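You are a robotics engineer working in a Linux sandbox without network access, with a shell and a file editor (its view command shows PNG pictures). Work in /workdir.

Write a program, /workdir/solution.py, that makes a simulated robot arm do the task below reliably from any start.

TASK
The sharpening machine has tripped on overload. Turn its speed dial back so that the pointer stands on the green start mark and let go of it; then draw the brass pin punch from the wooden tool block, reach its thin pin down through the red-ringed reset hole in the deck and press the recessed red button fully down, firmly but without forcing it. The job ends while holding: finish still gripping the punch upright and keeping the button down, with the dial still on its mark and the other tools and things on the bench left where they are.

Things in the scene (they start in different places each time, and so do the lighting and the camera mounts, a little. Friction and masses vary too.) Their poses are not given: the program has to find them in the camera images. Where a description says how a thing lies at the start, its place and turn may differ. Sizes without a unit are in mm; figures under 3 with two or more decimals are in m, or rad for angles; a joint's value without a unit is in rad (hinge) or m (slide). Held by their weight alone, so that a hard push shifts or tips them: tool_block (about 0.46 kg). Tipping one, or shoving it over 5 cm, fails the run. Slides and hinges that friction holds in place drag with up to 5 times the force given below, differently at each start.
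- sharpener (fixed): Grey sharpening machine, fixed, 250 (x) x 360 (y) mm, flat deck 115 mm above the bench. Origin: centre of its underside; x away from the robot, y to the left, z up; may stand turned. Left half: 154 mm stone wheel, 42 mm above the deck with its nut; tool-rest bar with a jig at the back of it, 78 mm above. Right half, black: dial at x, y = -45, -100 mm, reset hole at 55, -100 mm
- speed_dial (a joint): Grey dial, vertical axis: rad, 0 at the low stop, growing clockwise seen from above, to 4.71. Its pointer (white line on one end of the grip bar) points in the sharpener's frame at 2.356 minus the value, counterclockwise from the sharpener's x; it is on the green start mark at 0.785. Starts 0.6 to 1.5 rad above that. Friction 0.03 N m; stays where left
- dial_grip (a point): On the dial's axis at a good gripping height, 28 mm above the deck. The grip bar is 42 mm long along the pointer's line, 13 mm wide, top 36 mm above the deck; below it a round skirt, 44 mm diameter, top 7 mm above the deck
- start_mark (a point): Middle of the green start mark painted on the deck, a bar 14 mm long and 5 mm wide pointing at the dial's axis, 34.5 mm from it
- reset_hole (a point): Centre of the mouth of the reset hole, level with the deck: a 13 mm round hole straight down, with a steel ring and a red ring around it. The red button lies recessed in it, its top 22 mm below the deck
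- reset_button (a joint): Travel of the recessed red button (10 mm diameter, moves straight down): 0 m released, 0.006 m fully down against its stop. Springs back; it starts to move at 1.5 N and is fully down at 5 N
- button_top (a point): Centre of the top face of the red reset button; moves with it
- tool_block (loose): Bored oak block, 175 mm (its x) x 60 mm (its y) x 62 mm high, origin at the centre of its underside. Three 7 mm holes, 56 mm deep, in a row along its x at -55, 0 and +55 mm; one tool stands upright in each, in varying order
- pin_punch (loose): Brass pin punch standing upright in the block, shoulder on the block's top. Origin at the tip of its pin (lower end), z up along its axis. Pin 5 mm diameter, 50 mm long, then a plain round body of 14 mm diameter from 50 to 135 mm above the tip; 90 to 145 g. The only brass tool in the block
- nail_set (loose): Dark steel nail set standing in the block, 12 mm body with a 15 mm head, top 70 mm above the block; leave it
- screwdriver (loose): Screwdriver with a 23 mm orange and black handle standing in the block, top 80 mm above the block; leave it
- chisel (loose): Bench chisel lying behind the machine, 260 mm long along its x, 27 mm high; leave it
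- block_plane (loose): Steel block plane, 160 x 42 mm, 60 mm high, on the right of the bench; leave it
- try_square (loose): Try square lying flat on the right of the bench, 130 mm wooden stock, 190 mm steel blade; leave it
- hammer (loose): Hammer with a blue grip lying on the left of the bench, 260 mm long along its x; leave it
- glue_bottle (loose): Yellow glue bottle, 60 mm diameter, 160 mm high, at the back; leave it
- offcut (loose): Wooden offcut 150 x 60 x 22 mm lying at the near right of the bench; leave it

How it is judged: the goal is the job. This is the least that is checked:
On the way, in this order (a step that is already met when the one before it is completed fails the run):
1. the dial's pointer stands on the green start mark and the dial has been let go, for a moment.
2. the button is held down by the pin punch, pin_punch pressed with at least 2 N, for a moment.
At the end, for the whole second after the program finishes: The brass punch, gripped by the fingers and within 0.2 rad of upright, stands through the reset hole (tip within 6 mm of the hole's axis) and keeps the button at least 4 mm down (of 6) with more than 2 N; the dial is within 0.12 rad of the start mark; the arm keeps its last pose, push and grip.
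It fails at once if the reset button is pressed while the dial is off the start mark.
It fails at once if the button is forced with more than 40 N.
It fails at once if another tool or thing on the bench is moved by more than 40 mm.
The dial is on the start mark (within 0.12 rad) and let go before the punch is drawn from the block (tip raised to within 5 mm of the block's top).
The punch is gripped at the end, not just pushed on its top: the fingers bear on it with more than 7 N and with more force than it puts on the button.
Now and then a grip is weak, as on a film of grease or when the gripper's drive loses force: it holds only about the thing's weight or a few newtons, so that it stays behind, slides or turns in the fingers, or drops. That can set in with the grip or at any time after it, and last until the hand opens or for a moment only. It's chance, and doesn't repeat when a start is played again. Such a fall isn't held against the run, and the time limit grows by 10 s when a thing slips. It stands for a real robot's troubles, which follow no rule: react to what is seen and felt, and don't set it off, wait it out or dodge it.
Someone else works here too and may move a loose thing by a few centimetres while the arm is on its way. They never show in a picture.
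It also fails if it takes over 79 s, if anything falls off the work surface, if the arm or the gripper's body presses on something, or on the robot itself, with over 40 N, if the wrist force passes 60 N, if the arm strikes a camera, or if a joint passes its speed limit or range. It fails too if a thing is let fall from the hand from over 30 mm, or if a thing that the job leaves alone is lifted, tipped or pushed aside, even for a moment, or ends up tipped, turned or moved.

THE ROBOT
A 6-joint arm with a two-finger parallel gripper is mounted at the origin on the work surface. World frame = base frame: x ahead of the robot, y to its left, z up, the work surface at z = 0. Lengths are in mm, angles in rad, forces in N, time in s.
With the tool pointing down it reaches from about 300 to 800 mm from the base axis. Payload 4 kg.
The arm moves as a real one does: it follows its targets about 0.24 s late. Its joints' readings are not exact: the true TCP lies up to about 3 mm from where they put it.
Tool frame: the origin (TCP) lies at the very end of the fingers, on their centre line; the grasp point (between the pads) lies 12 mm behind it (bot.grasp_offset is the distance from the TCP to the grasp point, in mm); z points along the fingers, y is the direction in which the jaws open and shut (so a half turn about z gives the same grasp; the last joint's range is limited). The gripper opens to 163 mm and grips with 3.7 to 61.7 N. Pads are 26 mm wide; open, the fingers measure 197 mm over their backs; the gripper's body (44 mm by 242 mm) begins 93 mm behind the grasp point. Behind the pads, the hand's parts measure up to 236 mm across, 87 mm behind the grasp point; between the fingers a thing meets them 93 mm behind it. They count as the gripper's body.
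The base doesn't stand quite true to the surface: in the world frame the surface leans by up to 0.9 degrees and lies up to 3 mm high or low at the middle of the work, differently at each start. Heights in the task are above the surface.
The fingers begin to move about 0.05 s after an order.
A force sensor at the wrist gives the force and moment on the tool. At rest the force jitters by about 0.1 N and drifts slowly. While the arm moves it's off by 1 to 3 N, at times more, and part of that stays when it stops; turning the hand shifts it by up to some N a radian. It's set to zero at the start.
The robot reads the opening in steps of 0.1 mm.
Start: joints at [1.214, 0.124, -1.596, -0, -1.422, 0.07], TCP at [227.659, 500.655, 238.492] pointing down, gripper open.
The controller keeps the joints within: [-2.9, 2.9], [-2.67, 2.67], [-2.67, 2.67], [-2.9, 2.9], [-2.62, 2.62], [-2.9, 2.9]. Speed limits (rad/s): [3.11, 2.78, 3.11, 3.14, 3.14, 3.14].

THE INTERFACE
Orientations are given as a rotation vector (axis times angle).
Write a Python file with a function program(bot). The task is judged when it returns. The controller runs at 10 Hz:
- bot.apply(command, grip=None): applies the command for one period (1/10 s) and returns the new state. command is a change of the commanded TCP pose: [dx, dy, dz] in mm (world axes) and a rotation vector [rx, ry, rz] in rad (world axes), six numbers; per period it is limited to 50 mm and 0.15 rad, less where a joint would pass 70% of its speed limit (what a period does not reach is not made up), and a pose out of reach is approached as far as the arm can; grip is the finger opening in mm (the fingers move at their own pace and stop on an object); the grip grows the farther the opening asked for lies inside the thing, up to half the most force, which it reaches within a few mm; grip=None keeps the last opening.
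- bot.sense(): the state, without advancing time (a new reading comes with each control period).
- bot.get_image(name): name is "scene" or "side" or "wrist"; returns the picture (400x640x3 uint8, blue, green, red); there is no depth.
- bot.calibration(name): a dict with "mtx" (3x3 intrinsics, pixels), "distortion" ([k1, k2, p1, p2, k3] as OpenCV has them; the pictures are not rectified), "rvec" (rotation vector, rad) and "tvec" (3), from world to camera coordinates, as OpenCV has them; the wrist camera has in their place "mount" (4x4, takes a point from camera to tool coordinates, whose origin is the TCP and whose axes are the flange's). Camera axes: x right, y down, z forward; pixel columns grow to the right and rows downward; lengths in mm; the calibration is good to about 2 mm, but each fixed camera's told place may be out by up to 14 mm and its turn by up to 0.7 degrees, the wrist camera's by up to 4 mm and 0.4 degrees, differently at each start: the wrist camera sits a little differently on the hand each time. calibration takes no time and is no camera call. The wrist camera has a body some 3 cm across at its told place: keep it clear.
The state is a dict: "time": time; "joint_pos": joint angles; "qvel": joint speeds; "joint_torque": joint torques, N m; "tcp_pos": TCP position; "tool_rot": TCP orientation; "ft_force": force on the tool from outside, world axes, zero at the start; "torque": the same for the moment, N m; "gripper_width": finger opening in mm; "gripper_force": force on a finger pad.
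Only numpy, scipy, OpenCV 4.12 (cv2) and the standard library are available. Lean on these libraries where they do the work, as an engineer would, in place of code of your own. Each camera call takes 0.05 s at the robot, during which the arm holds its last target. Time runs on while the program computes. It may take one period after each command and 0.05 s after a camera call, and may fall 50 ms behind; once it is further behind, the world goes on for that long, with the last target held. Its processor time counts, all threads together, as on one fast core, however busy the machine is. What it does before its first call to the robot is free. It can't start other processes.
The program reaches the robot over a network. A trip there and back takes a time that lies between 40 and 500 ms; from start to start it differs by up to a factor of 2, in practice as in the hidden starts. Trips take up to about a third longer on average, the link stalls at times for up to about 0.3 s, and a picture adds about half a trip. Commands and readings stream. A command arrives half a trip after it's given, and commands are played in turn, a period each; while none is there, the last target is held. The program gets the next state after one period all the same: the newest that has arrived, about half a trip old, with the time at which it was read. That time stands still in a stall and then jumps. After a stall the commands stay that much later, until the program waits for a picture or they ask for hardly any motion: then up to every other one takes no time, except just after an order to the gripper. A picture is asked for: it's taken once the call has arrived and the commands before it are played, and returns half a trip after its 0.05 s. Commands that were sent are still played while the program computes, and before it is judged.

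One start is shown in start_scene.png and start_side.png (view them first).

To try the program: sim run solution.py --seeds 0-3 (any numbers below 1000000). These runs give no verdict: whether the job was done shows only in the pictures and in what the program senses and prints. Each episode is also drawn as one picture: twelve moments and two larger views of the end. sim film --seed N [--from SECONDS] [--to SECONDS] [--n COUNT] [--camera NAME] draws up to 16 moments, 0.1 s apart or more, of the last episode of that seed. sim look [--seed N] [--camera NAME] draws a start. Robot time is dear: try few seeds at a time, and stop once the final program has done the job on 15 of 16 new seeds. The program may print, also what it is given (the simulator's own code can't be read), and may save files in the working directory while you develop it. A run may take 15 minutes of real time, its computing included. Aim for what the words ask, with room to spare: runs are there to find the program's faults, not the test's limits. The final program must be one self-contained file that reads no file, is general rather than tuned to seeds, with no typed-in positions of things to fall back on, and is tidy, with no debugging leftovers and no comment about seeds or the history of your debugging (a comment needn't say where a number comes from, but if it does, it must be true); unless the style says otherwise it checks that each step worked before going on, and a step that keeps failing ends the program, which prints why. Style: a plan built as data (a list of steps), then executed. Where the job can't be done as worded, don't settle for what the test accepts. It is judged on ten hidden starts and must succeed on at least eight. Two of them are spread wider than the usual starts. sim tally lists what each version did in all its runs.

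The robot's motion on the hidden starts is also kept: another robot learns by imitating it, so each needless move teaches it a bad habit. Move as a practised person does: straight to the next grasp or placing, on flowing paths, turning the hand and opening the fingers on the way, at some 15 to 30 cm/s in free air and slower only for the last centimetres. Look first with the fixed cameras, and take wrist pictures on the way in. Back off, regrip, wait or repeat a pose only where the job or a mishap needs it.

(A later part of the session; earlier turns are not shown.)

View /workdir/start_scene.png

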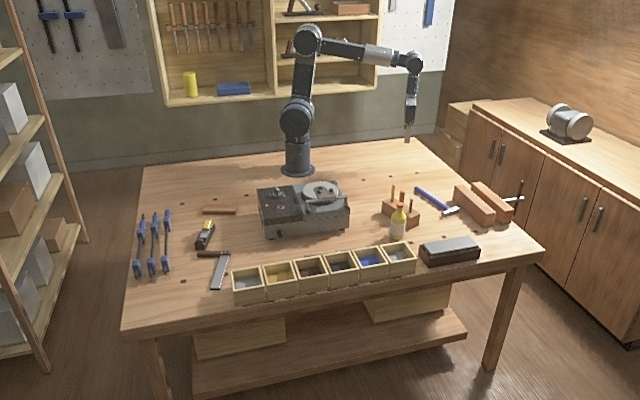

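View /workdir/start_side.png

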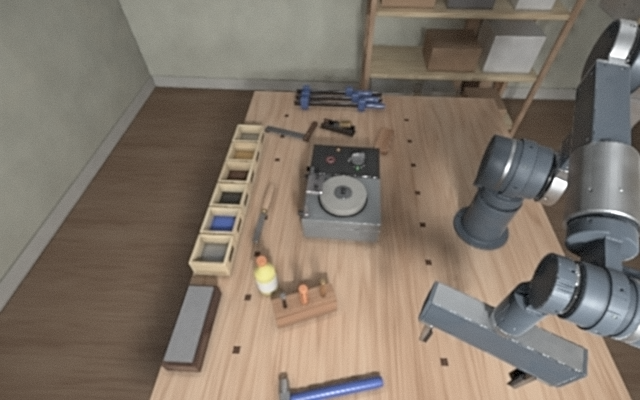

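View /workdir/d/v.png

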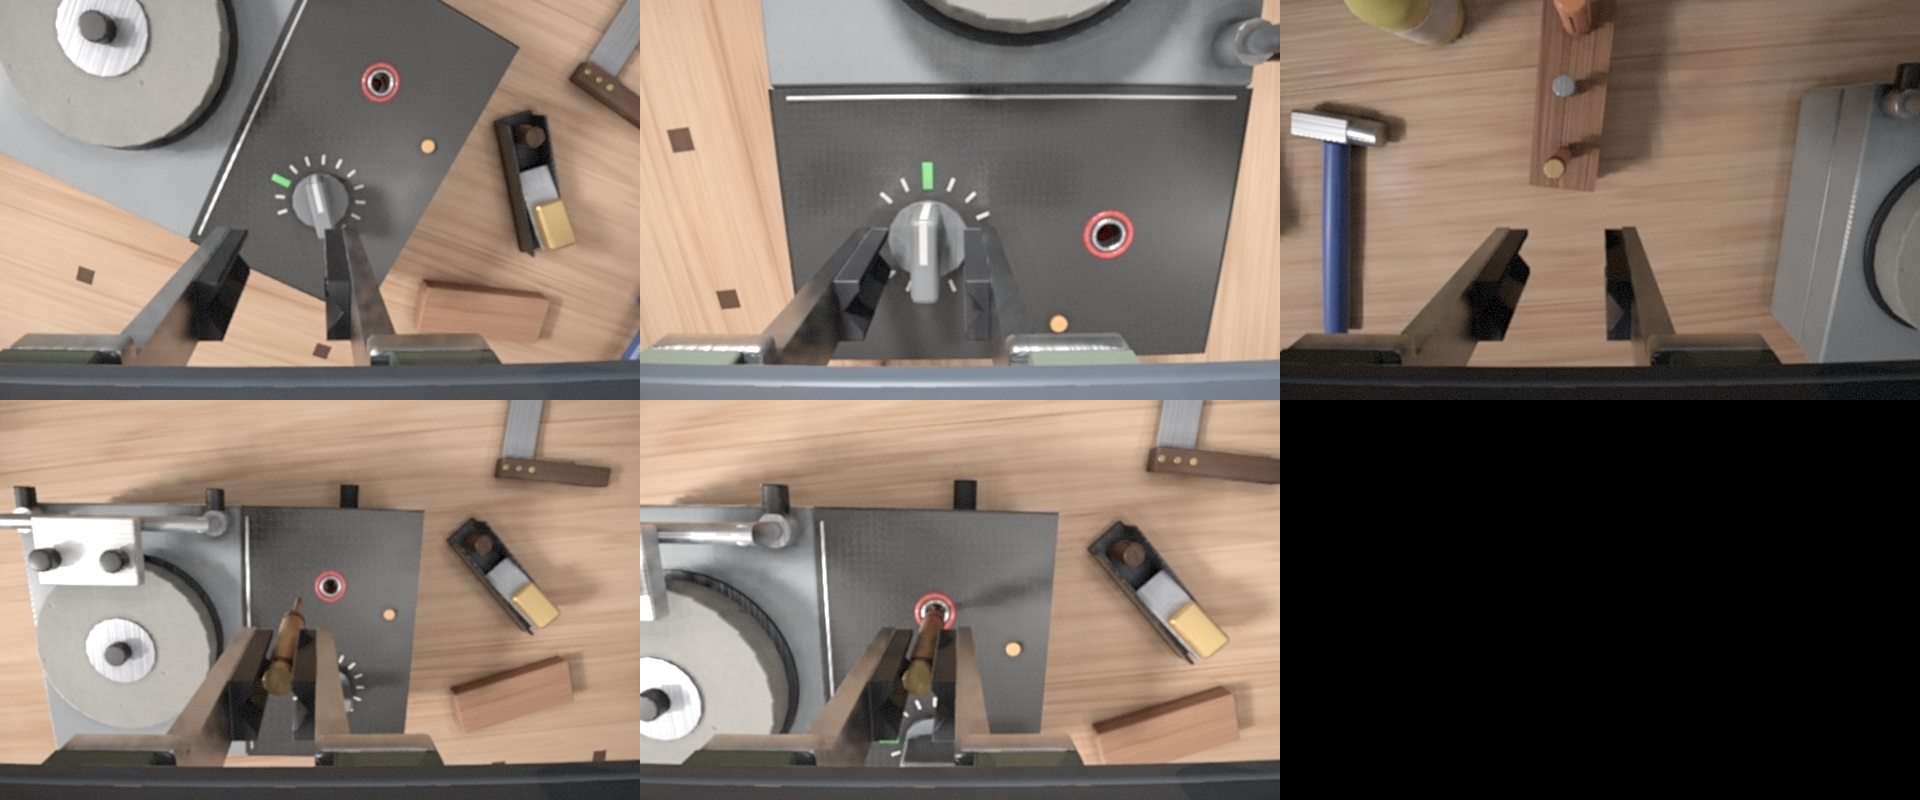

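```bash
cd /workdir; cat > seq.py <<'E'


# ---------------------------------------------------------------- the job

OPEN, BAR_WIDTH, PUNCH_WIDTH = 38.0, 13.0, 14.0
JIG_HEIGHT, PUNCH_LENGTH, GRIP_DEPTH = 78.0, 135.0, 42.0
BUTTON_DEPTH, BUTTON_TRAVEL = 22.0, 6.0


def program(bot):
    arm = Arm(bot)
    _, centre, yaw, _ = find_machine(arm.fixed_view("side"))
    arm.mount = calibrate_mount(bot.get_image("wrist"), arm.wrist, arm.state["gripper_width"])
    print("drift", bot.sense()["tcp_pos"], arm.pose)
    dial = centre + turn(yaw).apply(DIAL)
    arm.move(leg(dial + 110 * UP - 10 * heading(yaw + 0.52), yaw + 0.52), grip=38)
    view = arm.wrist_view()
    centre, yaw = locate_machine(view, centre, yaw)
    dial = centre + turn(yaw).apply(DIAL)
    pointer = read_pointer(view, dial)
    print("dial", dial.round(1), yaw)
    arm.move(leg(dial + 50 * UP, pointer, FAST, 15), leg(dial + 14 * UP, pointer, SLOW))
    arm.hold(1)
    print("dial width", arm.close(5))
    at = np.r_[dial[:2], arm.state["tcp_pos"][2] - 0.8]
    arm.step(np.r_[at, pointer])
    arm.move(leg(at, yaw + np.pi / 2, 220))
    arm.hold(2)
    arm.hold(1, 38)
    view = arm.wrist_view(2)
    print("dial error", read_pointer(view, dial) - yaw - np.pi / 2)
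    print("bias", arm.state["tcp_pos"] - arm.pose[:3])
    _, punch, row, _ = find_block(arm.fixed_view("side"), centre)
    punch[2] += centre[2] - DECK_Z
    hover = punch + turn(row).apply([-25, -10, 0])
    hover[2] = centre[2] + 100
    arm.move(leg(dial + 105 * UP, arm.pose[3], FAST, 60), leg(hover, row))
    p = find_punch(arm.wrist_view(), punch)
    print(p - punch)
    punch = p
    arm.move(leg(punch + 20 * UP, row, FAST, 18), leg(punch - 44 * UP, row, 100))
    arm.hold(1)
    print("punch width", arm.close(0))
    hole = centre + turn(yaw).apply(HOLE)
    tip = 93
    high = centre[2] + 78 + 35 + tip
    short = hole + turn(row).apply([0, 26, 0])
    arm.move(leg(punch + 13 * UP, row, 110), leg(np.r_[punch[:2], high], row, FAST, 80),
             leg(np.r_[short[:2], high], row, FAST, 60), leg(short + (tip + 50) * UP, row))
    view = arm.wrist_view()
    if arm.state["gripper_width"] < 10:
        print("LOST")
        arm.fixed_view("side"); arm.fixed_view("scene")
        return
    h = find_ring(view, hole, 20)
    print(h - hole)
    hole = h
    base = arm.state["ft_force"][2]
    arm.move(leg(hole + (tip + 18) * UP, row, FAST, 15), leg(hole + (tip - 14) * UP, row, 50))
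    for _ in range(40):
        force = arm.state["ft_force"][2] - base
        if force > 5.5:
            break
        lowest = arm.state["tcp_pos"][2] - np.interp(force, [1.5, 5], [6, 2.5])
        arm.step(arm.pose - [0, 0, np.clip(arm.pose[2] - lowest, 0, 1.2), 0])
    for _ in range(10):
        force = arm.state["ft_force"][2] - base
        arm.step(arm.pose - [0, 0, np.clip(0.02 * (11 - force), -0.15, 0.15), 0])
    print("tip", arm.state["tcp_pos"][2] - hole[2] + 28)
    arm.wrist_view(0)
E
cat vis.py mot.py seq.py rec.py > dev.py; sim run dev.py --seeds 1-8
```

```text
seed 1: ran (22.94 s, 0.12 s of it while the program computed)
  peaks (forces smoothed over 0.04 s; joint_speed as a share of its limit): {'wrist_N': 11.93, 'joint_speed': 0.39}
  printed:
    mount [ 1.19  2.24 -0.45] [-1.3  3.3  1.4] 1.0
    drift [227.46503058 500.19033478 237.67404506] [227.46518773 500.18724549 237.66580636   1.14399584]
    ring 0.34 [538.2 -35.5 115. ] 12.36 1.0
    mark 0.31
    pointer 0.938 -0.52 0.63
    dial [439.5 -53.1 116.9] 0.17792106437175192
    dial width 12.978
    pointer 1.733 -0.85 0.67
    dial error -0.015310044756400742
    bias [-0.01721064  0.36377628  0.29236314]
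    punch [0.15, 0.05, 0.05] [518.9 372.9 148.9] 7.25 0.8541666666666666
    [1.87602058 0.87173852 0.        ]
    punch width 13.23
    ring 0.29 [538.  -35.1 116.9] 12.35 1.0
    [0.09571002 0.30231405 0.        ]
    tip 92.87342360920977
    REC 225108534 t 21.6 F [-1.1  0.1 12. ] w 13.2 gf 30.8
seed 2: ran (24.91 s, 0.11 s of it while the program computed)
  peaks (forces smoothed over 0.04 s; joint_speed as a share of its limit): {'wrist_N': 10.69, 'joint_speed': 0.34}
  printed:
    mount [ 2.29 -0.6  -1.45] [-0.7 -0.4 -3.8] 1.0
    drift [227.46023554 500.18591147 237.65793331] [227.45650111 500.19202867 237.66988446   1.14399492]
    ring 0.36 [ 665.6 -231.5  115. ] 12.24 1.0
    mark 0.32
    pointer 0.743 -0.19 0.64
    dial [ 566.4 -243.6  115. ] 0.121352623504277
    dial width 12.852
    pointer 1.688 0.14 0.7
    dial error -0.0037416038889266368
    bias [-0.00656019  0.64758785 -0.21177883]
    punch [0.16, 0.03, 0.02] [565.  347.8 147. ] 7.15 0.75
    [-17.95235452 -13.25767645   0.        ]
    punch width 13.23
    ring 0.28 [ 665.5 -231.8  115. ] 12.32 1.0
    [-0.17208704 -0.23063666  0.        ]
    tip 86.86645156932224
    REC 225111419 t 23.6 F [-0.8  0.2 10.9] w 13.2 gf 30.8
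seed 3: ran (25.67 s, 0.11 s of it while the program computed)
  peaks (forces smoothed over 0.04 s; joint_speed as a share of its limit): {'wrist_N': 11.03, 'joint_speed': 0.4}
  printed:
    mount [-0.9  -0.36  0.74] [0.6 3.  1.1] 1.0
    drift [227.46557733 500.1851669  237.67496732] [227.4694614  500.19248057 237.66501579   1.14399374]
    ring 0.36 [ 631.2 -250.   115. ] 12.23 1.0
    mark 0.3
    pointer 0.638 0.14 0.53
    dial [ 535.2 -277.8  114.8] 0.2821602876178253
    dial width 12.852
    pointer 1.808 0.14 0.59
    dial error -0.04454926800247394
    bias [-0.32096967  0.86389408 -0.25135344]
    punch [0.17, 0.06, 0.03] [450.3 333.  146.8] 7.29 0.9583333333333334
    [-4.61299343 -2.45897203  0.        ]
    punch width 13.23
    ring 0.27 [ 631.4 -249.4  114.8] 12.17 1.0
    [0.15579183 0.5591526  0.        ]
    tip 92.85383690673677
    REC 225110780 t 24.3 F [-0.4 -0.1 11. ] w 13.2 gf 30.8
seed 4: ran (21.32 s, 0.05 s of it while the program computed)
  peaks (forces smoothed over 0.04 s; joint_speed as a share of its limit): {'wrist_N': 17.11, 'joint_speed': 0.38}
  printed:
    mount [-1.49 -0.15 -3.99] [0.2 2.1 3.8] 1.0
    drift [227.4653887  500.18343475 237.67211153] [227.45901629 500.1929724  237.67024588   1.14400207]
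    ring 0.35 [ 553.9 -111.5  115. ] 12.36 1.0
    mark 0.31
    pointer 0.503 0.14 0.67
    dial [458.  -80.2 120.8] -0.3101692383381205
    dial width 12.852
    pointer 1.238 0.14 0.71
    dial error -0.022219742046532875
    bias [0.30065219 0.47456833 0.42292014]
    punch [0.18, 0.03, 0.02] [604.5 252.7 152.8] 6.86 1.0
    [ 0.66959646 -3.5133102   0.        ]
    punch width 13.23
    ring 0.26 [ 553.1 -110.5  120.8] 12.24 1.0
    [-0.19135062  0.1880503   0.        ]
    tip 100.21800139407495
    REC 225108690 t 20.0 F [-0.5  0.6 12.1] w 13.2 gf 30.8
seed 5: ran (23.29 s, 0.06 s of it while the program computed)
  peaks (forces smoothed over 0.04 s; joint_speed as a share of its limit): {'wrist_N': 12.19, 'joint_speed': 0.37}
  printed:
    mount [-3.54 -1.24 -2.56] [ 0.2  1.5 -2.8] 1.0
    drift [227.46803044 500.18777436 237.6614754 ] [227.47049889 500.19156641 237.671792     1.14402308]
    ring 0.37 [ 595.  -212.7  115. ] 12.15 1.0
    mark 0.34
    pointer 0.773 -0.52 0.65
    dial [ 496.  -199.3  114.4] -0.13409429318600763
    dial width 12.852
    pointer 1.403 0.14 0.63
    dial error -0.03329468719864481
    bias [0.09853221 0.34092076 0.40351833]
    punch [0.19, 0.04, 0.03] [631.1 222.3 146.4] 7.2 1.0
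    [-2.3735955   1.13503265  0.        ]
    punch width 13.23
    ring 0.3 [ 595.2 -213.2  114.4] 12.21 0.9375
    [ 0.08680831 -0.48436583  0.        ]
    tip 87.13751091094582
    REC 225134931 t 22.0 F [ 0.1 -0.  12.4] w 13.2 gf 30.8
seed 6: ran (22.9 s, 0.06 s of it while the program computed)
  peaks (forces smoothed over 0.04 s; joint_speed as a share of its limit): {'wrist_N': 24.25, 'joint_speed': 0.36}
  printed:
    mount [-0.82 -1.85  1.76] [2.4 4.5 1.5] 1.0
    drift [227.6361973  500.61992282 238.22797088] [227.62061639 500.58518395 238.19705261   1.14397147]
    ring 0.37 [ 512.1 -134.2  115. ] 12.36 1.0
    mark 0.34
    pointer -0.037 0.14 0.58
    dial [ 414.5 -108.3  120.9] -0.2545805561438135
    dial width 12.852
    pointer 1.298 0.47 0.63
    dial error -0.017808424240839393
    bias [0.13638463 0.35080877 0.29740963]
    punch [0.18, 0.05, 0.03] [590.7 228.  152.9] 6.79 1.0
    [ -3.60278859 -21.17013433   0.        ]
    punch width 13.23
    ring 0.28 [ 511.2 -132.7  120.9] 12.18 1.0
    [-0.06696641  0.73621521  0.        ]
    tip 92.14892485219397
    REC 225135452 t 21.6 F [-0.4 -0.1 12.7] w 13.2 gf 30.8
seed 7: ran (24.65 s, 0.07 s of it while the program computed)
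  peaks (forces smoothed over 0.04 s; joint_speed as a share of its limit): {'wrist_N': 12.76, 'joint_speed': 0.34}
  printed:
    mount [-0.71  1.27 -0.22] [ 2.2 -0.1  2.9] 1.0
    drift [227.63399379 500.62757617 238.22942774] [227.63185451 500.5880046  238.18075942   1.14400022]
    ring 0.43 [ 518.3 -184.2  115. ] 12.27 1.0
    mark 0.35
    pointer 0.233 -0.19 0.64
    dial [ 431.4 -133.6  117.9] -0.5240467189949318
    dial width 12.852
    pointer 1.058 0.14 0.72
    dial error 0.011657738610276969
    bias [ 0.18380752 -0.05781773  0.45486538]
    punch [0.21, 0.03, 0.01] [459.3 392.8 149.9] 7.51 0.9791666666666666
    [-1.97431337 -2.71911268  0.        ]
    punch width 13.23
    ring 0.32 [ 517.7 -183.9  117.9] 12.28 0.9583333333333334
    [-0.27262425 -0.22293318  0.        ]
    tip 85.5130305467055
    REC 225138013 t 23.3 F [-0.8  0.1 12.8] w 13.2 gf 30.8
seed 8: ran (23.63 s, 0.07 s of it while the program computed)
  peaks (forces smoothed over 0.04 s; joint_speed as a share of its limit): {'wrist_N': 17.89, 'joint_speed': 0.37}
  printed:
    mount [ 0.33  1.57 -0.15] [ 0.3 -1.6 -4.5] 1.0
    drift [227.47235082 500.17747543 237.67460388] [227.45914593 500.18449721 237.66048285   1.14397732]
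    ring 0.42 [ 514.9 -131.   115. ] 12.36 0.9791666666666666
    mark 0.35
    pointer 0.518 -0.19 0.47
    dial [ 414.5 -128.   117.8] -0.029155208802215338
    dial width 12.852
    pointer 1.538 -0.19 0.57
    dial error -0.0032337715824355406
    bias [0.19641491 1.10791089 0.02388265]
    punch [0.17, 0.02, 0.02] [548.5 382.2 149.8] 7.41 1.0
    [ 3.05172823 15.64941326  0.        ]
    punch width 13.23
    ring 0.32 [ 514.6 -129.7  117.8] 12.42 1.0
    [0.11235695 1.26217809 0.        ]
    tip 93.79919690288838
    REC 225139093 t 22.3 F [-0.9  1.2 11.2] w 13.2 gf 30.8
seed 1 drawn, picture: /workdir/pics/film_18_1.png
seed 2 drawn, picture: /workdir/pics/film_18_2.png
seed 3 drawn, picture: /workdir/pics/film_18_3.png
seed 4 drawn, picture: /workdir/pics/film_18_4.png
seed 5 drawn, picture: /workdir/pics/film_18_5.png
seed 6 drawn, picture: /workdir/pics/film_18_6.png
seed 7 drawn, picture: /workdir/pics/film_18_7.png
seed 8 drawn, picture: /workdir/pics/film_18_8.png
8 run
```

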